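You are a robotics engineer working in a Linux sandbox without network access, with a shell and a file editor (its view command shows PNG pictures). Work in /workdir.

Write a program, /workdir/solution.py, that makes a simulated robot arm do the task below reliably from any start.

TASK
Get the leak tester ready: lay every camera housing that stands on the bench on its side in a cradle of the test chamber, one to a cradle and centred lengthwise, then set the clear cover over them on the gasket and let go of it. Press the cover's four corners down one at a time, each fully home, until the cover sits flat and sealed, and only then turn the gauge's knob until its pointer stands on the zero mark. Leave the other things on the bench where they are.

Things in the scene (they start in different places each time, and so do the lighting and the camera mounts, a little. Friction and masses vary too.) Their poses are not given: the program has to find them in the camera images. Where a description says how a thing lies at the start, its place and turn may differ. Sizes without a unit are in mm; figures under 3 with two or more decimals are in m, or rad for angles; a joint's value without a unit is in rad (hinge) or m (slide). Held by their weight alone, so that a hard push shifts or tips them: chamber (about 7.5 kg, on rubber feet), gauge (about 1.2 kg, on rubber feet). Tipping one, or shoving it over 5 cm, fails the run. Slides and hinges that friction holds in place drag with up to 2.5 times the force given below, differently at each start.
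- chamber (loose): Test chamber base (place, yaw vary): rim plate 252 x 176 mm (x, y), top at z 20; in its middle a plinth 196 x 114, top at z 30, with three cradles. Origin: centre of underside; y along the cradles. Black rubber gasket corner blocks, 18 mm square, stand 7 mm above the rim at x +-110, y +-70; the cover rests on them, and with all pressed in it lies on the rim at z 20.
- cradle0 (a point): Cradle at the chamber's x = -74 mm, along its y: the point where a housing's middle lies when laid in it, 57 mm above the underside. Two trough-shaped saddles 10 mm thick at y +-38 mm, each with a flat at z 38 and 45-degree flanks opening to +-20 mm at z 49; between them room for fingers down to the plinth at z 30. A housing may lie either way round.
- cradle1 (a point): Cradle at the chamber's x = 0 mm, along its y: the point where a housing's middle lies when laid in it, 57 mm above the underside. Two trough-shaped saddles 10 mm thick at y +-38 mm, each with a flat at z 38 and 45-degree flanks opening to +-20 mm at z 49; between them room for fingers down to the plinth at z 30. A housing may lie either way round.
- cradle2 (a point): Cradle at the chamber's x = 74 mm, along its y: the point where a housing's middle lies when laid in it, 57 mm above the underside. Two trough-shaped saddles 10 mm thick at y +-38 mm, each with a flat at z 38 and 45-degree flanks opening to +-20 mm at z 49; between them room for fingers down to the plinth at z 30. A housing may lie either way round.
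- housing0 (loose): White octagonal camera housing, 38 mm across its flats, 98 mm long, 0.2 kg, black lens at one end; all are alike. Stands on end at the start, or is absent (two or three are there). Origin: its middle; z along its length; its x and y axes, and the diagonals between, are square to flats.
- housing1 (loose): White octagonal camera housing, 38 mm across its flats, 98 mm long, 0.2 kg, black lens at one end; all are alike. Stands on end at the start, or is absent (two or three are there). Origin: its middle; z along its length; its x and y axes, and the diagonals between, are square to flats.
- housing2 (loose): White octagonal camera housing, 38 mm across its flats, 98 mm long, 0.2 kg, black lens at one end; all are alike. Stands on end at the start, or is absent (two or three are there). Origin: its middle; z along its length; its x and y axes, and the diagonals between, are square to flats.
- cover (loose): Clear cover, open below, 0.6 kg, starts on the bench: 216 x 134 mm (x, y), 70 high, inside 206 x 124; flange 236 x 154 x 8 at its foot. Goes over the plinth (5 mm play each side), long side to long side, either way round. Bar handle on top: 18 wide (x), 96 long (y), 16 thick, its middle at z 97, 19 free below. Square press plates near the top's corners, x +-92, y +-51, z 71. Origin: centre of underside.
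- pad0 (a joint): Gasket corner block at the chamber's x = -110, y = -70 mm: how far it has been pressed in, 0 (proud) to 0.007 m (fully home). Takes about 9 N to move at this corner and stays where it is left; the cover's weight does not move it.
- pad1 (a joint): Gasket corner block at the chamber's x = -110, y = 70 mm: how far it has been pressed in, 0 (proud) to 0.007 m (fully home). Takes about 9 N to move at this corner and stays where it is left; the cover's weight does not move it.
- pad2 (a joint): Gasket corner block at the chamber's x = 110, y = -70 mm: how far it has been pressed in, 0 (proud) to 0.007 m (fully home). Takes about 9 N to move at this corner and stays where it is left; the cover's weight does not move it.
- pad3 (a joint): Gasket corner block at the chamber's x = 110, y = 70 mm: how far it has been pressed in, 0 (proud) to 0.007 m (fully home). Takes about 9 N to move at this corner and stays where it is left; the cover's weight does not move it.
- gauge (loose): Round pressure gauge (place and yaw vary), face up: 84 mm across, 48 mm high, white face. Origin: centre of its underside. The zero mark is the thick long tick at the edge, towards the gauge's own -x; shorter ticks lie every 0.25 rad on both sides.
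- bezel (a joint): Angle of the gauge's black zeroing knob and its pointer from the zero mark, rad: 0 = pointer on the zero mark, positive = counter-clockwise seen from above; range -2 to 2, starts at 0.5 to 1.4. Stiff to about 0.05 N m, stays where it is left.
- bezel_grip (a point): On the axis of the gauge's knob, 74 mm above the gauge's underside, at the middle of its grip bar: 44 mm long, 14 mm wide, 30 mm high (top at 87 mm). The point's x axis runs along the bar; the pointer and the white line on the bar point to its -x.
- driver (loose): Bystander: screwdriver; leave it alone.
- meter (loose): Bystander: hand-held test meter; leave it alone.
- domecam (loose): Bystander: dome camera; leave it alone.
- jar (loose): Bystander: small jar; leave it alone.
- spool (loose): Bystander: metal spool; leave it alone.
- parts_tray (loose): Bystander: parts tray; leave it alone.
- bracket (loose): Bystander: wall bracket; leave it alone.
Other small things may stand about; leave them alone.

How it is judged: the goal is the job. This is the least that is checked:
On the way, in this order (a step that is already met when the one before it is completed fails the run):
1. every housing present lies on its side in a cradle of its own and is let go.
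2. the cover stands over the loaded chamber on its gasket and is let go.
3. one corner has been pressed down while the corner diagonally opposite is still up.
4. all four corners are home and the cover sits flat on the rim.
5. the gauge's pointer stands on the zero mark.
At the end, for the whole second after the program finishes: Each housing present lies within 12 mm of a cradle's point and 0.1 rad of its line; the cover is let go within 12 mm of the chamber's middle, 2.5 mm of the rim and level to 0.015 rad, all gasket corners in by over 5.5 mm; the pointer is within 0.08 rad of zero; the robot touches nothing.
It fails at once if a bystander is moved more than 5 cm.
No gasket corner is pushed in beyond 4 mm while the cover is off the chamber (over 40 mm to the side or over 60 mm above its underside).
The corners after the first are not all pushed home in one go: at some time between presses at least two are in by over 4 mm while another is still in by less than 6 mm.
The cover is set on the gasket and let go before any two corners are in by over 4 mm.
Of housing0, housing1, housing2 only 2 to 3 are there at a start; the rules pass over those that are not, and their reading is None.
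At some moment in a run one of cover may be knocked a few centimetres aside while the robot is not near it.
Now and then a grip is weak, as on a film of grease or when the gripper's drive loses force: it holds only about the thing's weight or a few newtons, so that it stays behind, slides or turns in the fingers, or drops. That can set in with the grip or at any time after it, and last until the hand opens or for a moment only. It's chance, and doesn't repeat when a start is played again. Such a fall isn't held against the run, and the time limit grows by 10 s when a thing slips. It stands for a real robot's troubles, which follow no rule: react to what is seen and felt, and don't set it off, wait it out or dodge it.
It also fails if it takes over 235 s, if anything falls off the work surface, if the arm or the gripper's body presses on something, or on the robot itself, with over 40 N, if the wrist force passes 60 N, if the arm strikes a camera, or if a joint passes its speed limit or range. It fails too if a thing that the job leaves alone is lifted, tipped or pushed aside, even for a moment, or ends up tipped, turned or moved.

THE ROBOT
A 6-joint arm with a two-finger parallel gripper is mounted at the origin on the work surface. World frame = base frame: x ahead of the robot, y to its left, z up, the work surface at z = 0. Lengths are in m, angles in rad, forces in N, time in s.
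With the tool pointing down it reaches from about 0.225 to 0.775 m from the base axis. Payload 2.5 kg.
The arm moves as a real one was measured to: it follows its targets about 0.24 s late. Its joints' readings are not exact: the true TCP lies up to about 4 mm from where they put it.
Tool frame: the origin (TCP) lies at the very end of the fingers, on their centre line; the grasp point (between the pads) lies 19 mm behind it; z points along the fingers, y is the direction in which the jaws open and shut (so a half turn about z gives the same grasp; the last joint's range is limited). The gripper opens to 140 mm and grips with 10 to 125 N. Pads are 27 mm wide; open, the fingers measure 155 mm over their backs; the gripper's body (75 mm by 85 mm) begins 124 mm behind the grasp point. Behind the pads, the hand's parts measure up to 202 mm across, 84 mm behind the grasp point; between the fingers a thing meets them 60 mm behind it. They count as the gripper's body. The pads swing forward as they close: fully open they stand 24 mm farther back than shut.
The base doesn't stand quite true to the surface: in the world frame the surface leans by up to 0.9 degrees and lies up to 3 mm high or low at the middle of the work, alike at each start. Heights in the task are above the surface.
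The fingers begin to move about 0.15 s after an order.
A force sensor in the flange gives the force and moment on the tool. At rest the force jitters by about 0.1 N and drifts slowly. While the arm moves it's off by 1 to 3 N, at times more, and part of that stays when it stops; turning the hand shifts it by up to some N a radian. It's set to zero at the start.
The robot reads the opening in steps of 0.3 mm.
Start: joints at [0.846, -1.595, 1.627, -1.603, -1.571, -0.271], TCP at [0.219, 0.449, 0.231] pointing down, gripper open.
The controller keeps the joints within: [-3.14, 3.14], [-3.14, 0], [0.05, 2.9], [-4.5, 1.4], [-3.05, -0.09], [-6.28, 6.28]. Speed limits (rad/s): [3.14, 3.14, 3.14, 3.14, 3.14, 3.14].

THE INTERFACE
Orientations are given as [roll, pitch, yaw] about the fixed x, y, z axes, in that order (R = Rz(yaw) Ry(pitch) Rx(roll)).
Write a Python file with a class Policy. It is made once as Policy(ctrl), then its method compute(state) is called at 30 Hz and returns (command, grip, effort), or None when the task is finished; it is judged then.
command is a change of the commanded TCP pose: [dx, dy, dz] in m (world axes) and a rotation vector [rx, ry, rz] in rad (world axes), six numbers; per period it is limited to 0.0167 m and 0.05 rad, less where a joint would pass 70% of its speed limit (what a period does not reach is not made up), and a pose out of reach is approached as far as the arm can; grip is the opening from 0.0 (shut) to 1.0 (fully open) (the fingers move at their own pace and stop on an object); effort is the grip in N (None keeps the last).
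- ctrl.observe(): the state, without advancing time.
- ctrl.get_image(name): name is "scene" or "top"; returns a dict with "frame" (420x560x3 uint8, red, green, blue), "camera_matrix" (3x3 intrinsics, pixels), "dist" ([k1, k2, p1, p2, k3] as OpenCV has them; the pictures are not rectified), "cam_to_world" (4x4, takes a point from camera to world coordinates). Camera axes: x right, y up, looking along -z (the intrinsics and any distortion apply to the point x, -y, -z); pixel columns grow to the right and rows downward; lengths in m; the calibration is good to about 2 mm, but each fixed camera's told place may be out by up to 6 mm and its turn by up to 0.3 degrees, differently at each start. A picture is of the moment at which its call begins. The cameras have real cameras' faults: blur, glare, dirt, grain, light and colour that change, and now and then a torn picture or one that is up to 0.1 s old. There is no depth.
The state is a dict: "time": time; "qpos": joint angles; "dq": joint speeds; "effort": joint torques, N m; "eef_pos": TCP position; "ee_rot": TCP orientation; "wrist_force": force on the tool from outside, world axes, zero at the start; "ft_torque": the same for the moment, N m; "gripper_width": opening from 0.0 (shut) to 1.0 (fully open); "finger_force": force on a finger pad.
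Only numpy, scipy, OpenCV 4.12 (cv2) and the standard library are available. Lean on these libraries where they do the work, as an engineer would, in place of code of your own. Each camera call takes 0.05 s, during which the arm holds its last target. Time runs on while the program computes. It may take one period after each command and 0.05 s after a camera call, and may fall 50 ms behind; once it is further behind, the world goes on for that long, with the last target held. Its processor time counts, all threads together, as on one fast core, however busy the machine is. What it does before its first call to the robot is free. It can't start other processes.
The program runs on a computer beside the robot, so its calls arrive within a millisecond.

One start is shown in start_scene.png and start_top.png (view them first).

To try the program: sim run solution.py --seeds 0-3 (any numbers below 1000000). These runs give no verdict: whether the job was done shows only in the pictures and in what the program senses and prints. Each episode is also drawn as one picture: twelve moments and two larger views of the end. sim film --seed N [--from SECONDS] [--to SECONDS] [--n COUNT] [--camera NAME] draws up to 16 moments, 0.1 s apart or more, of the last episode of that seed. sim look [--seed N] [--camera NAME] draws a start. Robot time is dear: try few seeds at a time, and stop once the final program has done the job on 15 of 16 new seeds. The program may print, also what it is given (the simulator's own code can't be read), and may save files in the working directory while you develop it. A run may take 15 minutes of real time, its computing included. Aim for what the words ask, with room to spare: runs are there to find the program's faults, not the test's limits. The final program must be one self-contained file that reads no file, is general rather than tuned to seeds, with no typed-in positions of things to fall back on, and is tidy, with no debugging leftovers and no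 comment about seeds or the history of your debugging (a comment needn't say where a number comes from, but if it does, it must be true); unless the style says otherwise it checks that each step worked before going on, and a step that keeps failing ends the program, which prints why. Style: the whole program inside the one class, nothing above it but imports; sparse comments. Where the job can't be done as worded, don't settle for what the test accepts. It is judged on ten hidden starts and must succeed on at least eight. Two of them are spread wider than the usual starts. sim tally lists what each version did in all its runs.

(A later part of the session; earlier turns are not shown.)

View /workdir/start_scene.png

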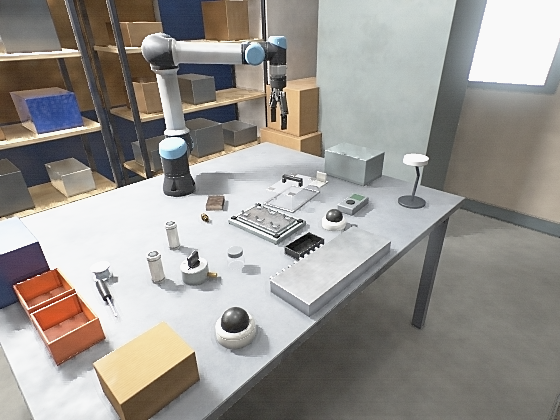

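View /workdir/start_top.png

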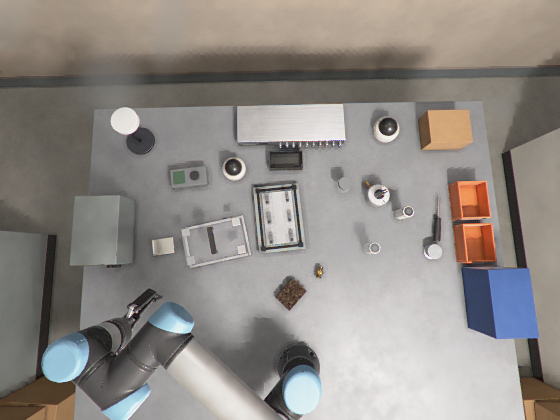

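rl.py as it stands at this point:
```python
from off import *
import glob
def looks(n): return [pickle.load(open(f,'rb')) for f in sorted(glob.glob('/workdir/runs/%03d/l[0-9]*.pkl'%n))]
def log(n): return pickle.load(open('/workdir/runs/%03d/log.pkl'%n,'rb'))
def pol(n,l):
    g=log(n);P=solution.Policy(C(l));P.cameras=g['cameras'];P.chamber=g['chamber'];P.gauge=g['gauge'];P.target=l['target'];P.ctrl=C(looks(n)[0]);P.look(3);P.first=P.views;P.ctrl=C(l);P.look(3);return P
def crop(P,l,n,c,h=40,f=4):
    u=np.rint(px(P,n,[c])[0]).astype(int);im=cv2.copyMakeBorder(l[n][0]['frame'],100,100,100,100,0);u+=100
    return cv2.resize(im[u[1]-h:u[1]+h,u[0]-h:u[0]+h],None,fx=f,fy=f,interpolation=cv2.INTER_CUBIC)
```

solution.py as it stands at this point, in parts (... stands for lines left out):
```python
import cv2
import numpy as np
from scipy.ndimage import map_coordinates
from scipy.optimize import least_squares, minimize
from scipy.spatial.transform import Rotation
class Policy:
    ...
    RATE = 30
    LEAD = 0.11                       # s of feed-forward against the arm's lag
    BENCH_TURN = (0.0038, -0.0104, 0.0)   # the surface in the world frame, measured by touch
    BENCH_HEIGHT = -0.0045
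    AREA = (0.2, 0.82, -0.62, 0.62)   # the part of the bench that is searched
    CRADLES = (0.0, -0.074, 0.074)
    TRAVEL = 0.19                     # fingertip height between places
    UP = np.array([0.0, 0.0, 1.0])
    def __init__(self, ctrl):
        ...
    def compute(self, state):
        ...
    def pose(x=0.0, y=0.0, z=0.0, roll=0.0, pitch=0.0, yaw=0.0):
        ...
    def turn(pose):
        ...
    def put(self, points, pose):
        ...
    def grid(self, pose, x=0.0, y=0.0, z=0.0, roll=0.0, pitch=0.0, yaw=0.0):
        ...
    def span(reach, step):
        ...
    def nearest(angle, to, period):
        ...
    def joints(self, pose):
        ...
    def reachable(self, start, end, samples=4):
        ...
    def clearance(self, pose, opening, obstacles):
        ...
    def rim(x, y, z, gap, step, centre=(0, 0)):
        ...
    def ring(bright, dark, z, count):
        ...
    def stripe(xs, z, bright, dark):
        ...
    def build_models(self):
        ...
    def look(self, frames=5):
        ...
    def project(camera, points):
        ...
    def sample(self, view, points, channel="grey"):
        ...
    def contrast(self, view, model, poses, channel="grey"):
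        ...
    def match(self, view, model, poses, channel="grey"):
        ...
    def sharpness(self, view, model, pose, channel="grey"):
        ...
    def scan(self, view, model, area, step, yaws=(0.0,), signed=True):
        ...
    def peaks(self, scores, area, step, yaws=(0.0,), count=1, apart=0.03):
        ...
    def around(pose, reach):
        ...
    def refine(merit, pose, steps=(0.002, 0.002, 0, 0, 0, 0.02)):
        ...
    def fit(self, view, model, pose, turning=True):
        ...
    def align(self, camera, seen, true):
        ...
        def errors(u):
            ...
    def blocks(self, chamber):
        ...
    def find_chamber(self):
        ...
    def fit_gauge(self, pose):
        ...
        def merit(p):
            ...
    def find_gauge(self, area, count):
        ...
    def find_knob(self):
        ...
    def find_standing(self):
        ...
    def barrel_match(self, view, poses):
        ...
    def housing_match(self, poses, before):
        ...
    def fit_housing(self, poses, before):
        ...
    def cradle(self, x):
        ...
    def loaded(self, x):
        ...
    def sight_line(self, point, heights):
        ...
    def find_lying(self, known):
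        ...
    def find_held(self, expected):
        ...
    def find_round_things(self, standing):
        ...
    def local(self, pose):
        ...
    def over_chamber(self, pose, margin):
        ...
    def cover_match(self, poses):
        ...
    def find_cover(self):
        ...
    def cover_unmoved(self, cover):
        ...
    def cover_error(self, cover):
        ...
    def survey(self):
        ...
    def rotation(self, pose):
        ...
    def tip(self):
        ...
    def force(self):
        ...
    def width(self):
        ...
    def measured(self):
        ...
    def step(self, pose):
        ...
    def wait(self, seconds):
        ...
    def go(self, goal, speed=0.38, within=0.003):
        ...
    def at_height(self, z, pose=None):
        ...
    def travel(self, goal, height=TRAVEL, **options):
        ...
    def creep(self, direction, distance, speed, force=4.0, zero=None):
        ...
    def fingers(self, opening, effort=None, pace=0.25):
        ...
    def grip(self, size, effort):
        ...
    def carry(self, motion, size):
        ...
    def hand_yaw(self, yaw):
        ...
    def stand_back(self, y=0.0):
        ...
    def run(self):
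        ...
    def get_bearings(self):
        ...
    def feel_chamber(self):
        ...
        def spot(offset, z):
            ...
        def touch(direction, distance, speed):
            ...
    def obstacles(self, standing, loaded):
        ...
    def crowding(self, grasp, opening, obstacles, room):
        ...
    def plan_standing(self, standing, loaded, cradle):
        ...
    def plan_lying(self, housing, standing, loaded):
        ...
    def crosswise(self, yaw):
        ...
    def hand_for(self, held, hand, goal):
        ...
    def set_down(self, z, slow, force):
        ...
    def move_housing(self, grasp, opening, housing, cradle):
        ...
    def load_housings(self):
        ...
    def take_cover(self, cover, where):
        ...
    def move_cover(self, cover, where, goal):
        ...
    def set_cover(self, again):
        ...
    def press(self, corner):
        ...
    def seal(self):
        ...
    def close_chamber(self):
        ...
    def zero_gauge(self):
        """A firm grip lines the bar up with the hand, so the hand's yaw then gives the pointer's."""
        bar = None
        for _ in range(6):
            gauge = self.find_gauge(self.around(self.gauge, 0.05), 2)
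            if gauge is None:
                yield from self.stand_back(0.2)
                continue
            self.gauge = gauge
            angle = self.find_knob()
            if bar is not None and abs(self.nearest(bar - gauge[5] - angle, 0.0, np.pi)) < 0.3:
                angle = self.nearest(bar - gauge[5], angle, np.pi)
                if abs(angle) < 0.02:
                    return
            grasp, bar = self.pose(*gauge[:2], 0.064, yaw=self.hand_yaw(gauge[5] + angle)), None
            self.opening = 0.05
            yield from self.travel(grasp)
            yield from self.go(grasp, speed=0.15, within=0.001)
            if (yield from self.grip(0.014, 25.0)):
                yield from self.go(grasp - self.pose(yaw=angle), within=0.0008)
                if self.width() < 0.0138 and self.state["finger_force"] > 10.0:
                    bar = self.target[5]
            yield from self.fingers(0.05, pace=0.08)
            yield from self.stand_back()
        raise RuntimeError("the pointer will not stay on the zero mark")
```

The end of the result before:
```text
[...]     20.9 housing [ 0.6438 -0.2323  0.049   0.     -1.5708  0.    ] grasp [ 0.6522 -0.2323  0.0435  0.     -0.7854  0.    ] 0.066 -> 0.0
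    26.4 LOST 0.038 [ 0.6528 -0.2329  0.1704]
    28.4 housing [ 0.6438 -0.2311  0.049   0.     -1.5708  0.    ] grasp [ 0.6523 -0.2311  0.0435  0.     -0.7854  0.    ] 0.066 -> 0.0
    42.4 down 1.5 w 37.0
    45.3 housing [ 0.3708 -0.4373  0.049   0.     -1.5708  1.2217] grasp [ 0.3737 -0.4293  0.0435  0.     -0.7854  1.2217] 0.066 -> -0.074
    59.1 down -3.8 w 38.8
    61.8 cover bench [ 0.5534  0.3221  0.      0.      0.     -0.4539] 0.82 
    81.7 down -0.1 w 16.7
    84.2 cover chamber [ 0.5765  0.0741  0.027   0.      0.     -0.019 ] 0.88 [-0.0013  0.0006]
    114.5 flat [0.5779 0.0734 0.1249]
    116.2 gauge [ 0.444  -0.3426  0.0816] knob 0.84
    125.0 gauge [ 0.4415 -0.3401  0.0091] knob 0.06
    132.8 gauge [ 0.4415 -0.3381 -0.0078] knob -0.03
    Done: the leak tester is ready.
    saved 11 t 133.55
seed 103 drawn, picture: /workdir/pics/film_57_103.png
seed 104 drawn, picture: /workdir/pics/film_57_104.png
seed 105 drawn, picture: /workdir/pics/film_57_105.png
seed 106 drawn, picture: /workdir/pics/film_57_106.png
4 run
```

```bash
cd /workdir; python3 - <<'E'
s=open('solution.py').read()
def rep(a,b):
    global s
    assert a in s,a
    s=s.replace(a,b)
rep('''        bar = None
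        for _ in range(6):''','''        bar = grasp = None
        for _ in range(6):''')
rep('''            grasp, bar = self.pose(*gauge[:2], 0.064, yaw=self.hand_yaw(gauge[5] + angle)), None
''','''            axis = gauge if bar is None else grasp   # an earlier turn has centred the gauge under the hand
            grasp, bar = self.pose(*axis[:2], 0.064, yaw=self.hand_yaw(gauge[5] + angle)), None
''')
open('solution.py','w').write(s)
E
export OMP_NUM_THREADS=1 OPENBLAS_NUM_THREADS=1; python3 - <<'E'
from rl import *
L=[]
for n in range(0,12):
    ls=looks(n);a,b=[pol(n,ls[i]).views['top']['grey'] for i in (0,-1)]
    im=np.dstack([a,b,b])*140;L.append(cv2.resize(im[130:320,130:460],None,fx=1.9,fy=1.9,interpolation=cv2.INTER_CUBIC))
save('m0.png',tile(L,3))
for r in [r for r in log(11)['log'] if 17.4<r['time']<18.8][::3]: print('%.2f'%r['time'],r['tip'],r['wrist_force'],'%.1f %.1f'%(r['gripper_width']*140,r['finger_force']))
E
cat solution.py
```

View /workdir/m0.png

```text
17.43 [ 0.653 -0.234  0.044] [ 1.584 -1.092  2.321] 50.6 0.0
17.53 [ 0.653 -0.234  0.044] [ 1.765 -1.309  2.312] 44.7 0.0
17.63 [ 0.653 -0.234  0.044] [ 0.168 -0.947  3.985] 38.8 4.9
17.73 [ 0.653 -0.234  0.044] [ 1.045 -1.339  3.821] 37.8 22.4
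17.83 [ 0.653 -0.234  0.044] [ 0.928 -0.967  3.758] 37.8 22.4
17.93 [ 0.653 -0.234  0.044] [ 1.656 -1.307  2.709] 37.3 15.8
18.03 [ 0.653 -0.234  0.044] [ 1.946 -1.321  2.678] 37.5 10.5
18.13 [ 0.653 -0.234  0.044] [ 2.016 -0.895  1.863] 37.5 10.4
18.23 [ 0.652 -0.234  0.047] [ 1.764 -1.31   0.247] 37.5 10.3
18.33 [ 0.653 -0.234  0.06 ] [ 2.407 -1.237  0.036] 37.5 10.4
18.43 [ 0.653 -0.234  0.081] [ 1.499 -0.556 -1.736] 37.5 8.6
18.53 [ 0.654 -0.235  0.107] [ 0.404 -2.914  1.059] 35.7 2.0
18.63 [ 0.654 -0.235  0.135] [ 2.08  -5.035  1.213] 1.0 0.0
18.73 [ 0.654 -0.235  0.156] [ 0.353 -0.166  4.319] 0.0 0.0
import cv2
import numpy as np
from scipy.ndimage import map_coordinates
from scipy.optimize import least_squares, minimize
from scipy.spatial.transform import Rotation


class Policy:
    """Loads the leak tester, seals its cover and zeroes its gauge.

    Poses are [x, y, z, roll, pitch, yaw] in the bench frame (z above the surface); the hand
    points straight down at zero roll and pitch. A model of a thing is an array of point
    pairs that straddle its edges, the brighter point first. Steps are generators of commands.
    """

    RATE = 30
    LEAD = 0.11                       # s of feed-forward against the arm's lag
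    BENCH_TURN = (0.0038, -0.0104, 0.0)   # the surface in the world frame, measured by touch
    BENCH_HEIGHT = -0.0045
    AREA = (0.2, 0.82, -0.62, 0.62)   # the part of the bench that is searched
    CRADLES = (0.0, -0.074, 0.074)
    TRAVEL = 0.19                     # fingertip height between places
    UP = np.array([0.0, 0.0, 1.0])

    def __init__(self, ctrl):
        self.ctrl = ctrl
        self.job = self.run()
        self.state = self.target = None
        self.opening, self.effort = 0.14, 30.0
        self.bench = Rotation.from_rotvec(self.BENCH_TURN)
        self.origin = self.BENCH_HEIGHT * self.UP
        self.cameras, self.views = {}, {}
        self.cover_fell, self.cover_place = False, None
        self.build_models()

    def compute(self, state):
        self.state = state
        command = next(self.job, None)
        return None if command is None else (command, self.opening / 0.14, self.effort)

    # ---- geometry

    @staticmethod
    def pose(x=0.0, y=0.0, z=0.0, roll=0.0, pitch=0.0, yaw=0.0):
        return np.array([x, y, z, roll, pitch, yaw], float)

    @staticmethod
    def turn(pose):
        return Rotation.from_euler("xyz", pose[..., 3:])

    def put(self, points, pose):
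        return np.asarray(points) @ self.turn(pose).as_matrix().T + pose[:3]

    def grid(self, pose, x=0.0, y=0.0, z=0.0, roll=0.0, pitch=0.0, yaw=0.0):
        """All poses that differ from one by the given offsets, x and y along its heading."""
        offsets = np.stack(np.meshgrid(x, y, z, roll, pitch, yaw), axis=-1).reshape(-1, 6)
        offsets[:, :3] = self.put(offsets[:, :3], self.pose(yaw=pose[5]))
        return pose + offsets

    @staticmethod
    def span(reach, step):
        return step * np.arange(-round(reach / step), round(reach / step) + 1)

    @staticmethod
    def nearest(angle, to, period):
        return to + (angle - to + period / 2) % period - period / 2

    def joints(self, pose):
        """Joint angles of the UR5e arm for a hand pose (elbow up); NaN out of reach."""
        along, _, back = self.turn(pose).as_matrix().T
        wrist = pose[:3] + 0.3433 * back
        with np.errstate(invalid="ignore"):
            q1 = np.arctan2(wrist[1], wrist[0]) - np.arcsin(0.1333 / np.hypot(*wrist[:2]))
            out = np.array([np.cos(q1), np.sin(q1), 0.0])
            side = np.array([-out[1], out[0], 0.0])
            q5 = -np.arccos(-back @ side)
            axis = np.cross(back, side) / np.sin(q5)
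            point = wrist - 0.0997 * axis
            r, h = point @ out, point[2] - 0.1625
            q3 = np.arccos((r * r + h * h - 0.425 ** 2 - 0.3922 ** 2) / (2 * 0.425 * 0.3922))
        q2 = -np.arctan2(h, r) - np.arctan2(0.3922 * np.sin(q3), 0.425 + 0.3922 * np.cos(q3))
        q4 = -np.arctan2(axis[2], axis @ out) - np.pi / 2 - q2 - q3
        q6 = np.arctan2(-np.cross(axis, along) @ back, axis @ along)
        return np.array([q1, q2, q3, q4, q5, self.nearest(q6, q1 - pose[5], 2 * np.pi)])

    def reachable(self, start, end, samples=4):
        q = np.array([self.joints(p) for p in np.linspace(start, end, samples + 1)[1:]])
        return bool(np.all((q > [-3.0, -2.9, 0.4, -4.3, -2.8, -5.9]) & (q < [3.0, -0.1, 2.45, 1.2, -0.35, 5.9])))

    def clearance(self, pose, opening, obstacles):
        """The hand's distance from each obstacle: an upright cylinder, as x, y, radius, height, weight."""
        half = opening / 2
        sections = [(d, 0.014, half, half + 0.008) for d in (0.0, 0.012, 0.024, 0.036)]
        sections += [(0.048, 0.015, half, half + 0.018), (0.064, 0.018, half, half + 0.026),
                     (0.08, 0.02, 0.0, half + 0.032), (0.11, 0.02, 0.0, max(half + 0.025, 0.065)),
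                     (0.143, 0.038, 0.0, 0.065), (0.18, 0.04, 0.0, 0.043)]
        hand = self.put([(x, s * y, d) for d, w, y0, y1 in sections for x in (-w, 0, w)
                         for y in (y0, (y0 + y1) / 2, y1) for s in (-1, 1)], pose)[:, None]
        beside = np.linalg.norm(hand[..., :2] - obstacles[:, :2], axis=-1) - obstacles[:, 2]
        above = hand[..., 2] - obstacles[:, 3]
        return np.min(np.hypot(beside.clip(0), above.clip(0)) + np.maximum(beside, above).clip(None, 0), axis=0)

    # ---- models (built in mm)

    @staticmethod
    def rim(x, y, z, gap, step, centre=(0, 0)):
        """Pairs round a rectangle of half sizes x, y; brighter outside if gap is positive."""
        pairs = []
        for normal, reach, span in (((1, 0), x, y), ((-1, 0), x, y), ((0, 1), y, x), ((0, -1), y, x)):
            count = max(1, round(2 * span / step))
            for t in ((np.arange(count) + 0.5) * 2 / count - 1) * span:
                point = np.multiply(normal, reach) + np.multiply(normal[::-1], t) + centre
                pairs.append([[*(point + s * gap * np.array(normal)), z] for s in (1, -1)])
        return np.array(pairs) / 1000

    @staticmethod
    def ring(bright, dark, z, count):
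        angles = np.arange(count) * 2 * np.pi / count
        return np.array([[(r * np.cos(a), r * np.sin(a), z) for r in (bright, dark)] for a in angles]) / 1000

    @staticmethod
    def stripe(xs, z, bright, dark):
        """Pairs across a stripe along x, on both its sides."""
        return np.array([[(x, s * bright, z), (x, s * dark, z)] for x in xs for s in (-1, 1)]) / 1000

    def build_models(self):
        self.corners = np.array([(-1, -1), (-1, 1), (1, 1), (1, -1)])
        self.gasket = np.vstack([self.rim(114, 74, 21, 4, 18), self.rim(106, 66, 21, -4, 18)]
                                + [self.rim(9, 9, 27, 4, 9, c * (110, 70)) for c in self.corners])
        self.flange = np.vstack([self.rim(118, 77, 8, -3.5, 18), self.rim(107, 66, 8, 3.5, 18)])
        self.plates = np.vstack([self.rim(12, 12, 71, -4, 24, c * (92, 51)) for c in self.corners])
        self.handle = self.rim(9, 48, 105, 4, 8)
        self.lid = np.vstack([self.flange, self.plates, self.handle])
        self.arch = np.array([[(0, y, 97 + s * 17), (0, y, 97)] for y in range(-30, 31, 12) for s in (-1, 1)]
                             + [[(0, s * y, z), (0, s * 42, z)] for s in (-1, 1) for y in (24, 60) for z in (76, 82)]) / 1000
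        seams = [[(x + side, 20.5 * np.sin(a), 20.5 * np.cos(a)), (x, 20.5 * np.sin(a), 20.5 * np.cos(a))]
                 for side in (-4.5, 4.5) for x in (-38.5, 38.5) for a in np.linspace(-0.7, 0.7, 5)]
        flanks = [[(x, s * 14, 0), (x, s * 25, 0)] for x in np.linspace(-45, 45, 7) for s in (-1, 1)]
        even = [[(x, y, 19), (x + 20, y, 19)] for x in (-30, -10, 10) for y in (-8, 8)]
        self.barrel = np.array(seams + flanks + even) / 1000   # a housing along x, seen from +z
        self.lens = np.vstack([self.ring(18, 13, 98, 24), self.ring(18, 23, 98, 12)])
        self.face = self.ring(38, 43, 48, 36)
        self.dial = np.vstack([self.face, self.ring(28, 8, 48, 12)])
        tick = self.stripe((-34, -37), 48, 4, 0)
        self.ticks = np.vstack([self.stripe(np.linspace(-28, -38, 4), 48, 4, 0)]
                               + [self.put(tick, self.pose(yaw=k / 4)) for k in range(-7, 8) if k])
        self.brass = self.stripe(np.linspace(50, 68, 7), 17, 2, 10)
        self.bar = np.vstack([self.stripe(np.linspace(-20, -6, 6), 87, 0, 5),
                              self.stripe(np.linspace(-20, 20, 6), 87, 11, 4.5)])

    # ---- vision

    def look(self, frames=5):
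        shots = [{name: self.ctrl.get_image(name) for name in ("top", "scene")} for _ in range(frames)]
        self.views = {}
        for name, shot in shots[0].items():
            if name not in self.cameras:
                told, back = shot["cam_to_world"], self.bench.inv()
                self.cameras[name] = dict(turn=back.as_matrix() @ told[:3, :3], K=shot["camera_matrix"],
                                          place=back.apply(told[:3, 3] - self.origin), dist=shot["dist"])
            stack = np.array([s[name]["frame"] for s in shots])
            colour = (stack.sum(0, dtype=np.float32) - stack.max(0) - stack.min(0)) / (frames - 2)
            red, green, blue = cv2.split(colour)
            grey = (red + 2 * green + blue) / 4
            self.views[name] = dict(camera=self.cameras[name], grey=grey / (cv2.GaussianBlur(grey, (0, 0), 5) + 10),
                                    yellow=((red + green) / 2 - blue) / (grey + 30))
        return self.views["top"], self.views["scene"]

    @staticmethod
    def project(camera, points):
        p = (points - camera["place"]) @ camera["turn"]
        x, y = -p[..., 0] / p[..., 2], p[..., 1] / p[..., 2]
        k1, k2, p1, p2, k3 = camera["dist"]
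        r2 = x * x + y * y
        radial, K = 1 + r2 * (k1 + r2 * (k2 + r2 * k3)), camera["K"]
        return np.array([K[1, 1] * (y * radial + p1 * (r2 + 2 * y * y) + 2 * p2 * x * y) + K[1, 2],
                         K[0, 0] * (x * radial + p2 * (r2 + 2 * x * x) + 2 * p1 * x * y) + K[0, 2]])

    def sample(self, view, points, channel="grey"):
        return map_coordinates(view[channel], self.project(view["camera"], points), order=1, mode="nearest")

    def contrast(self, view, model, poses, channel="grey"):
        """Brightness steps over a model's pairs, for one pose or for rows of poses."""
        poses = np.asarray(poses)
        turns = np.swapaxes(self.turn(poses).as_matrix(), -1, -2)
        values = self.sample(view, model.reshape(-1, 3) @ turns + poses[..., None, :3], channel)
        return values[..., 0::2] - values[..., 1::2]

    def match(self, view, model, poses, channel="grey"):
        return np.tanh(self.contrast(view, model, poses, channel) / 0.1).mean(-1)

    def sharpness(self, view, model, pose, channel="grey"):
        return np.arcsinh(self.contrast(view, model, pose, channel) / 0.2).mean(-1)

    def scan(self, view, model, area, step, yaws=(0.0,), signed=True):
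        """Match of a level model over a grid of yaw, x and y."""
        nx, ny = round((area[1] - area[0]) / step), round((area[3] - area[2]) / step)
        pad = int(np.hypot(model[..., 0], model[..., 1]).max() / step) + 2
        x, y = np.meshgrid(area[0] + step * np.arange(-pad, nx + pad),
                           area[2] + step * np.arange(-pad, ny + pad), indexing="ij")
        planes = {z: 10 * self.sample(view, np.dstack([x, y, np.full_like(x, z)])) for z in np.unique(model[..., 2])}
        scores = np.zeros((len(yaws), nx, ny), np.float32)
        for score, yaw in zip(scores, yaws):
            cells = np.rint(self.put(model, self.pose(yaw=yaw))[..., :2] / step).astype(int) + pad
            for ((i, j), (k, l)), z in zip(cells, model[:, 0, 2]):
                rise = np.tanh(planes[z][i:i + nx, j:j + ny] - planes[z][k:k + nx, l:l + ny])
                score += rise if signed else np.abs(rise)
        return scores / len(model)

    def peaks(self, scores, area, step, yaws=(0.0,), count=1, apart=0.03):
        best, found = scores.max(0), []
        for _ in range(count):
            i, j = np.unravel_index(best.argmax(), best.shape)
            pose = self.pose(area[0] + i * step, area[2] + j * step, yaw=yaws[scores[:, i, j].argmax()])
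            found.append((pose, float(best[i, j])))
            cv2.circle(best, (int(j), int(i)), round(apart / step), -1, -1)
        return found

    @staticmethod
    def around(pose, reach):
        return pose[0] - reach, pose[0] + reach, pose[1] - reach, pose[1] + reach

    @staticmethod
    def refine(merit, pose, steps=(0.002, 0.002, 0, 0, 0, 0.02)):
        basis = np.diag(steps)[np.nonzero(steps)]
        n = len(basis)
        options = dict(initial_simplex=np.vstack([np.zeros(n), np.eye(n)]), xatol=0.03, fatol=1e-3)
        return pose + minimize(lambda u: -merit(pose + u @ basis), np.zeros(n),
                               method="Nelder-Mead", options=options).x @ basis

    def fit(self, view, model, pose, turning=True):
        return self.refine(lambda p: self.sharpness(view, model, p), pose, (0.002, 0.002, 0, 0, 0, 0.02 * turning))

    def align(self, camera, seen, true):
        """Corrects a camera's pose, as little as will do, so that what it saw at `seen` lies at `true`."""
        pixels, told = self.project(camera, np.array(seen)), dict(camera)

        def errors(u):
            camera.update(turn=Rotation.from_rotvec(0.003 * u[:3]).as_matrix() @ told["turn"],
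                          place=told["place"] + 0.004 * u[3:])
            return np.r_[(self.project(camera, np.array(true)) - pixels).ravel() / 0.3, u]

        errors(least_squares(errors, np.zeros(6)).x)

    def blocks(self, chamber):
        return self.put(np.c_[self.corners * (0.11, 0.07), np.full(4, 0.024)], chamber)

    def find_chamber(self):
        top, yaws = self.views["top"], np.arange(-np.pi / 2, np.pi / 2, 0.07)
        (pose, score), = self.peaks(self.scan(top, self.gasket, self.AREA, 0.004, yaws), self.AREA, 0.004, yaws)
        return self.fit(top, self.gasket, pose) if score > 0.55 else None

    def fit_gauge(self, pose):
        top = self.views["top"]
        pose = self.fit(top, self.face, pose, turning=False)

        def merit(p):
            return (0.5 * self.sharpness(top, self.face, p) + 2 * self.sharpness(top, self.ticks, p)
                    + 0.5 * self.sharpness(top, self.brass, p, "yellow"))

        turns = self.grid(pose, yaw=self.span(np.pi, 0.02))
        pose = turns[self.sharpness(top, self.brass, turns, "yellow").argmax()]
        turns = self.grid(pose, yaw=self.span(0.1, 0.01))
        pose = self.refine(merit, turns[merit(turns).argmax()], (0.001, 0.001, 0, 0, 0, 0.02))
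< truncated lines 279-628 >
...pot(outside, 0.038 + rise), within=0.0005)
        self.chamber[:3] += along * ((yield from touch(along, 0.028, 0.012)) @ along + 0.1096)
        yield from self.go(self.target - np.r_[0.005 * along, 0, 0, 0])
        self.origin = self.origin + rise * self.UP
        self.target[2] -= rise

    def obstacles(self, standing, loaded):
        cradles = [(*self.put([x, y, 0], self.chamber)[:2], 0.022, 0.078 if x in loaded else 0.05, 0.5)
                   for x in self.CRADLES for y in ((-0.035, 0, 0.035) if x in loaded else (-0.038, 0.038))]
        rim = self.put([(x, y, 0) for x in np.linspace(-0.1, 0.1, 7) for y in (-0.06, 0.06)], self.chamber)
        return np.array([(*self.gauge[:2], 0.044, 0.05, 1), (*self.gauge[:2], 0.024, 0.089, 1), *self.round_things,
                         *[(*h[:2], 0.022, 0.1, 1) for h in standing], *cradles, *[(*p[:2], 0.03, 0.028, 0.5) for p in rim]])

    def crowding(self, grasp, opening, obstacles, room):
        return obstacles[:, 4] @ ((room - self.clearance(grasp, opening, obstacles)).clip(0) / 0.01) ** 2

    def plan_standing(self, standing, loaded, cradle):
        """The most open way to take any standing housing, with the hand leaning by 45 degrees."""
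        plans, here = [], self.at_height(self.TRAVEL)
        for housing in standing:
            obstacles = self.obstacles([h for h in standing if h is not housing], loaded)
            for heading in np.arange(0, 2 * np.pi, np.pi / 18):
                yaw = self.hand_yaw(heading)
                pitch = np.pi / 4 * np.cos(yaw - heading)
                grasp = self.pose(*housing[:2], 0.052, 0, pitch, yaw)
                grasp[:3] = self.put([0, 0, -0.012], grasp)
                over = self.at_height(self.TRAVEL, grasp)
                lay = self.pose(*self.cradle(cradle)[:2], self.TRAVEL, 0, -pitch, self.crosswise(yaw))
                if self.reachable(over, grasp, 1) and self.reachable(over, lay) and self.reachable(here, over):
                    swing = np.abs(self.joints(lay) - self.joints(over)).max()
                    outside = max(0.0, abs(self.put([0, 0, 0.25], grasp)[1]) - self.AREA[3])
                    cost = self.crowding(grasp, 0.066, obstacles, 0.025) + 0.1 * swing + 60 * outside
                    plans.append((cost, grasp, 0.066, self.pose(*housing[:2], 0.049, 0, np.sign(pitch) * np.pi / 2, yaw)))
        if not plans:
            raise RuntimeError("a housing is out of reach")
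        return min(plans, key=lambda plan: plan[0])[1:]

    def plan_lying(self, housing, standing, loaded):
        """The most open way to take a lying housing from above."""
        yaw, obstacles = self.hand_yaw(housing[5]), self.obstacles(standing, loaded)
        housing = np.r_[housing[:4], housing[4] * np.cos(yaw - housing[5]), yaw]
        plans = []
        for shift in self.span(0.03, 0.005):
            for opening in (0.066, 0.052):
                grasp = np.r_[self.put([shift, 0, 0], housing), 0, 0, yaw]
                grasp[2] = max(grasp[2] - 0.011, 0.036 if self.over_chamber(grasp, 0.0) else 0.008)
                tips = self.put([(x, s * (opening / 2 + 0.004), 0.005) for x in (-0.012, 0, 0.012) for s in (-1, 1)], grasp)
                clutter = 0.0 if self.over_chamber(grasp, 0.0) else self.sample(self.first["top"], tips, "clutter").max()
                plans.append((self.crowding(grasp, opening, obstacles, 0.008) + clutter + (shift / 0.03) ** 2 - 10 * opening,
                              grasp, opening, housing))
        plan = min(plans, key=lambda plan: plan[0])[1:]
        if np.isnan(self.joints(self.at_height(self.TRAVEL, plan[0]))).any():
            raise RuntimeError("a fallen housing is out of reach")
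        return plan

    def crosswise(self, yaw):
        """The hand yaw nearest `yaw` at which the jaws shut along the chamber's length."""
        return self.nearest(self.chamber[5] + np.pi / 2, yaw, np.pi)

    def hand_for(self, held, hand, goal):
        """The hand pose that brings a thing from `held` to `goal`, given the `hand` pose that holds it now."""
        turn = self.turn(goal) * self.turn(held).inv()
        pose = np.r_[goal[:3] + turn.apply(hand[:3] - held[:3]), (turn * self.turn(hand)).as_euler("xyz")]
        pose[5] = self.nearest(pose[5], goal[5], 2 * np.pi)
        return pose

    def set_down(self, z, slow, force):
        """Lowers what is held until it stands, expected at fingertip height z; returns how much higher it was."""
        zero = yield from self.wait(0.2)
        contact = yield from self.creep(-self.UP, max(self.target[2] - z - slow, 0.0), 0.025, force, zero)
        if contact is None:
            contact = yield from self.creep(-self.UP, self.target[2] - z + 0.009, 0.009, force, zero)
        return (self.tip() if contact is None else contact)[2] - z

    def move_housing(self, grasp, opening, housing, cradle):
        """One try at taking a housing and laying it in a cradle; the next look tells how it went."""
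        self.opening = opening
        yield from self.travel(grasp)
        if grasp[4]:
            yield from self.go(grasp, speed=0.2, within=0.001)
        else:
            yield from self.go(self.at_height(grasp[2] + 0.045), within=0.001)
            yield from self.creep(-self.UP, 0.045, 0.012)
            grasp = self.target
        if not (yield from self.grip(0.038, 22.0)):
            yield from self.fingers(opening)
            return
        goal = self.cradle(cradle)
        goal[5] = self.crosswise(grasp[5])
        above = self.pose(z=0.06)
        if not (yield from self.carry(self.travel(self.hand_for(housing, grasp, goal)), 0.038)):
            return
        yield from self.go(self.hand_for(housing, grasp, goal + above), within=0.001)
        held = self.find_held(goal + above)
        slow = 0.014 if np.allclose(held, goal + above) else 0.028
        held[4] = self.nearest(held[4], self.target[4], np.pi)
        lay = self.hand_for(held, self.target, goal)
        if abs(lay[4]) > 1.0:   # turned too far in the fingers to be laid flat: stand it back where it came from
            held[4] = self.nearest(held[4], self.target[4] + np.pi / 2, np.pi)
            lay = self.hand_for(held, self.target, self.pose(*housing[:2], 0.049, 0, np.pi / 2, housing[5]))
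            yield from self.travel(lay, 0.22)
        if not (yield from self.carry(self.go(lay + above * 0.8), 0.038)):
            return
        yield from self.set_down(lay[2], slow, 5.0)
        yield from self.fingers(0.058, pace=0.08)

    def load_housings(self):
        misses = 0
        for _ in range(self.count + 7):
            loaded, standing = [x for x in self.CRADLES if self.loaded(x)], self.find_standing()
            if len(loaded) == 3 or (len(loaded) >= self.count and not standing):
                return
            free, plan = [x for x in self.CRADLES if x not in loaded], None
            if len(loaded) + len(standing) < self.count:
                housing = self.find_lying(standing + [p for x in loaded for p in self.grid(self.cradle(x), self.span(0.06, 0.02))])
                if housing is not None:
                    plan = self.plan_lying(housing, standing, loaded)
                    if self.over_chamber(housing, 0.0):
                        free.sort(key=lambda x: abs(x - self.local(housing)[0]))
            if plan is None and standing and (misses or len(loaded) + len(standing) >= self.count):
                plan = self.plan_standing(standing, loaded, free[0])
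            if plan is None:   # the arm itself may hide it
                misses += 1
                if misses > 3:
                    raise RuntimeError("a housing cannot be found")
                yield from self.stand_back(0.22 if misses % 2 else -0.22)
            else:
                yield from self.move_housing(*plan, free[0])
                yield from self.stand_back()
        raise RuntimeError("the housings will not stay in their cradles")

    def take_cover(self, cover, where):
        """Grips the cover's handle; tells if it is held."""
        grasp = np.r_[self.put([0, 0, 0.08], cover), (self.turn(cover) * Rotation.from_euler("z", np.pi / 2)).as_euler("xyz")]
        yaw = self.hand_yaw(grasp[5])
        grasp[3:] = *(grasp[3:5] * np.cos(yaw - grasp[5])), yaw
        up = self.turn(grasp).apply(self.UP)
        over = grasp + np.r_[0.04 * up, 0, 0, 0]
        if where == "askew":   # its height is unsure, so the fingers feel for the cover's top
            self.opening = 0.07
            yield from self.travel(over, 0.23)
            yield from self.go(over, within=0.001)
            if (yield from self.creep(-up, 0.062, 0.012)) is not None:
                yield from self.go(self.target + np.r_[0.009 * up, 0, 0, 0])
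            return (yield from self.grip(0.018, 40.0))
        # A pinch over the handle's ends centres the cover in the direction in which the grip will not.
        quarter = self.pose(yaw=np.copysign(np.pi / 2, self.target[5] - yaw))
        self.opening = 0.125
        yield from self.travel(over + quarter)
        yield from self.go(over + quarter)
        if not self.cover_unmoved(cover):
            return False
        yield from self.go(self.at_height(grasp[2] + 0.012), within=0.001)
        if (yield from self.creep(-up, 0.016, 0.012)) is not None or not (yield from self.grip(0.096, 25.0)):
            return False
        yield from self.fingers(0.12)
        yield from self.go(over + quarter)
        self.opening = 0.06
        yield from self.go(over, within=0.001)
        yield from self.go(grasp, speed=0.1, within=0.001)
        return (yield from self.grip(0.018, 30.0))

    def move_cover(self, cover, where, goal):
        """One try at moving the cover; tells if it was felt to land at the goal's height."""
        landed = False
        if (yield from self.take_cover(cover, where)):
            lay = self.pose(*goal[:2], goal[2] + 0.08, yaw=self.nearest(goal[5] + np.pi / 2, self.target[5], np.pi))
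            height = 0.23 if where == "askew" else self.TRAVEL
            if (yield from self.carry(self.travel(lay, height, speed=0.25, within=0.001), 0.018)):
                yield from self.go(self.at_height(lay[2] + 0.075), within=0.001)
                landed = abs((yield from self.set_down(lay[2], 0.028, 7.0))) < (0.009 if where == "askew" else 0.0012)
            self.cover_fell = not landed
        yield from self.fingers(min(self.width() + 0.025, 0.14), pace=0.08)
        yield from self.stand_back()
        return landed

    def set_cover(self, again):
        """Sets the cover on the gasket; `again` lifts and resets even one that looks seated."""
        landed = False
        for _ in range(7):
            cover, where = self.find_cover()
            if where == "chamber" and not again and self.cover_error(cover) < (0.006 if landed else 0.004):
                return
            if self.cover_place is None:
                self.cover_place = self.pose(*cover[:2], yaw=cover[5])
            elif where == "bench":   # a fall may have upset the housings
                yield from self.load_housings()
                cover, where = self.find_cover()
            goal = self.cover_place if where == "askew" else self.at_height(0.027, self.chamber)
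            landed, again = (yield from self.move_cover(cover, where, goal)), False
        raise RuntimeError("the cover will not sit on the gasket")

    def press(self, corner):
        """Pushes one corner's plate down to a firm stop; tells if that corner is home."""
        plate = np.r_[self.put([*(corner * (0.092, 0.051)), 0.106], self.chamber), 0, 0, self.hand_yaw(self.chamber[5])]
        yield from self.travel(plate, 0.148)
        yield from self.go(plate, within=0.001)
        zero = yield from self.wait(0.2)
        load, drift = np.zeros(3), np.zeros(2)
        while load[2] < 37.0 and np.linalg.norm(self.force()) < 50.0 and self.tip()[2] > 0.086:
            # The plate swings outwards as the cover tilts. The fingers give way to it, or they would
            # force the other corners in as well.
            drag = load[:2] * (load[2] > 3.0)
            drift += 0.0005 * drag / self.RATE
            speed = np.interp(load[2], (2, 5, 35), (0.009, 0.0035, 0.002))
            yield self.step(np.r_[plate[:2] + (drift + 0.0005 * self.LEAD * drag).clip(-0.007, 0.007),
                                  self.target[2] - speed / self.RATE, plate[3:]])
            load = self.force() - zero
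        height = self.tip()[2]
        yield self.step(self.at_height(height + 0.003))
        return 0.086 < height < 0.092

    def seal(self):
        """Presses the corners in turn; tells if the cover then lies flat on the rim."""
        self.opening = 0.0
        for _ in range(2):
            for corner in self.corners:
                if not (yield from self.press(corner)) and not (yield from self.press(corner)):
                    return False
            middle = self.pose(*self.chamber[:2], 0.131, yaw=self.target[5])
            yield from self.travel(middle, 0.148)
            yield from self.go(middle, within=0.0005)
            top = yield from self.creep(-self.UP, 0.009, 0.005)
            if top is not None and top[2] < 0.1257:
                return True
        return False

    def close_chamber(self):
        for attempt in range(3):
            yield from self.set_cover(again=attempt > 0)
            sealed = yield from self.seal()
            yield from self.stand_back()
            if sealed:
                return
        raise RuntimeError("the cover will not press home")

    def zero_gauge(self):
        """A firm grip lines the bar up with the hand, so the hand's yaw then gives the pointer's."""
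        bar = grasp = None
        for _ in range(6):
            gauge = self.find_gauge(self.around(self.gauge, 0.05), 2)
            if gauge is None:
                yield from self.stand_back(0.2)
                continue
            self.gauge = gauge
            angle = self.find_knob()
            if bar is not None and abs(self.nearest(bar - gauge[5] - angle, 0.0, np.pi)) < 0.3:
                angle = self.nearest(bar - gauge[5], angle, np.pi)
                if abs(angle) < 0.02:
                    return
            axis = gauge if bar is None else grasp   # an earlier turn has centred the gauge under the hand
            grasp, bar = self.pose(*axis[:2], 0.064, yaw=self.hand_yaw(gauge[5] + angle)), None
            self.opening = 0.05
            yield from self.travel(grasp)
            yield from self.go(grasp, speed=0.15, within=0.001)
            if (yield from self.grip(0.014, 25.0)):
                yield from self.go(grasp - self.pose(yaw=angle), within=0.0008)
                if self.width() < 0.0138 and self.state["finger_force"] > 10.0:
                    bar = self.target[5]
            yield from self.fingers(0.05, pace=0.08)
            yield from self.stand_back()
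        raise RuntimeError("the pointer will not stay on the zero mark")
```

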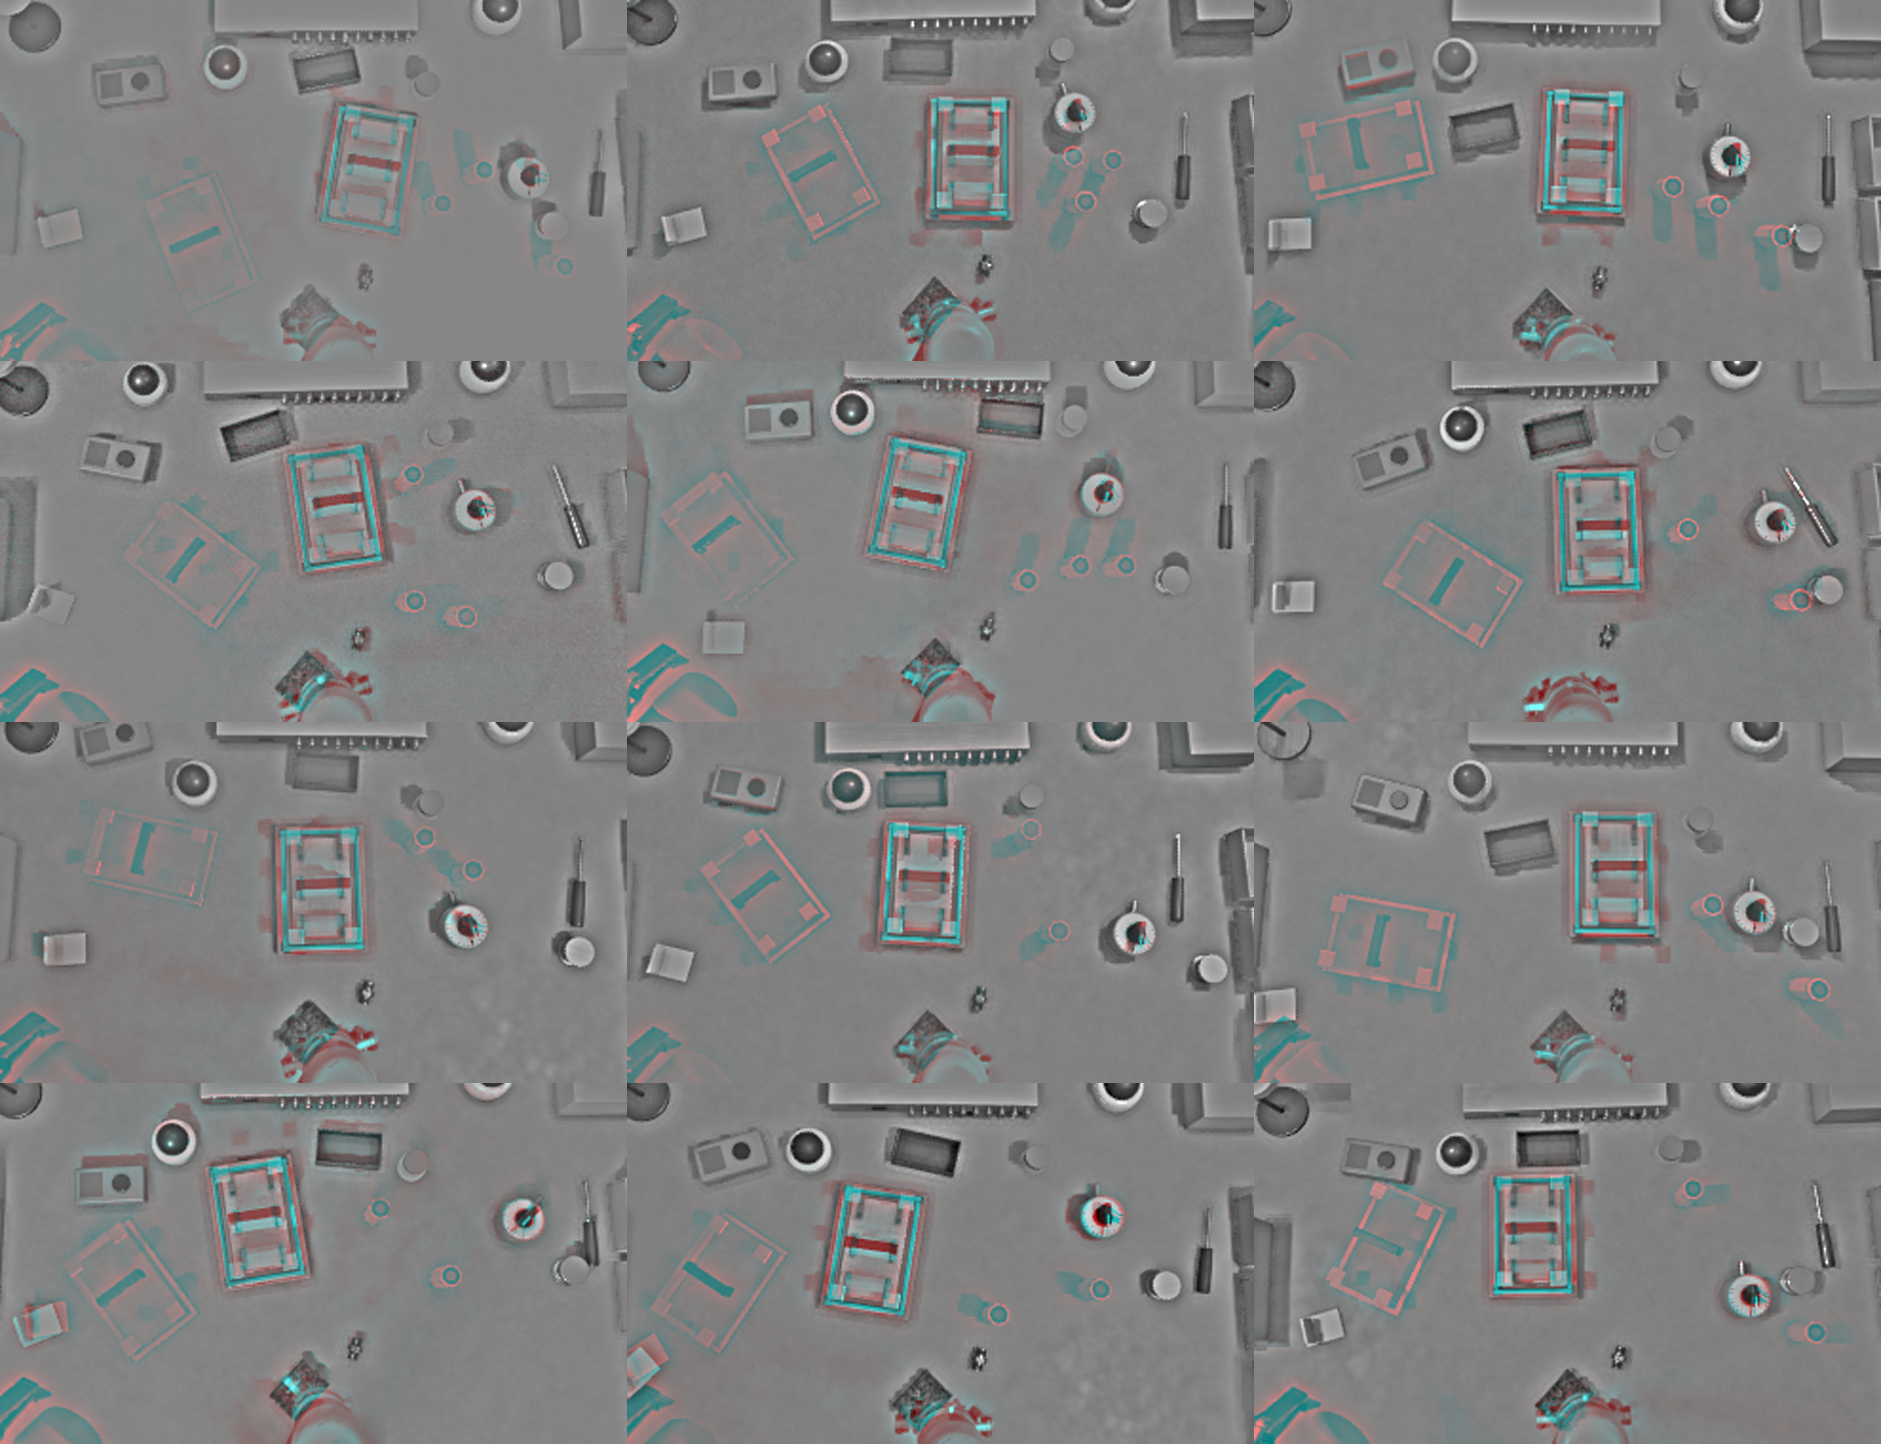

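```bash
cd /workdir; python3 - <<'E'
from rl import *
L=[]
for n in (9,10):
    ls=looks(n);print([(round(l['t']),l['who']) for l in ls])
    for i in (0,2,4,6,7,len(ls)-1):
        L.append(cv2.resize(ls[i]['top'][0]['frame'][205:300,115:210],(320,320),interpolation=cv2.INTER_CUBIC))
    for i in (0,2,4,6,7,len(ls)-1):
        L.append(cv2.resize(ls[i]['scene'][0]['frame'][150:220,270:340],(320,320),interpolation=cv2.INTER_CUBIC))
save('m0.png',tile(L,6))
E
```

View /workdir/m0.png

```text
[(0, 'survey'), (21, 'find_held'), (28, 'stand_back'), (36, 'find_held'), (43, 'stand_back'), (47, 'cover_unmoved'), (67, 'stand_back'), (99, 'stand_back'), (110, 'stand_back'), (119, 'stand_back')]
[(0, 'survey'), (22, 'find_held'), (30, 'stand_back'), (37, 'find_held'), (44, 'stand_back'), (48, 'cover_unmoved'), (68, 'stand_back'), (99, 'stand_back'), (109, 'stand_back'), (117, 'stand_back'), (126, 'stand_back')]
```

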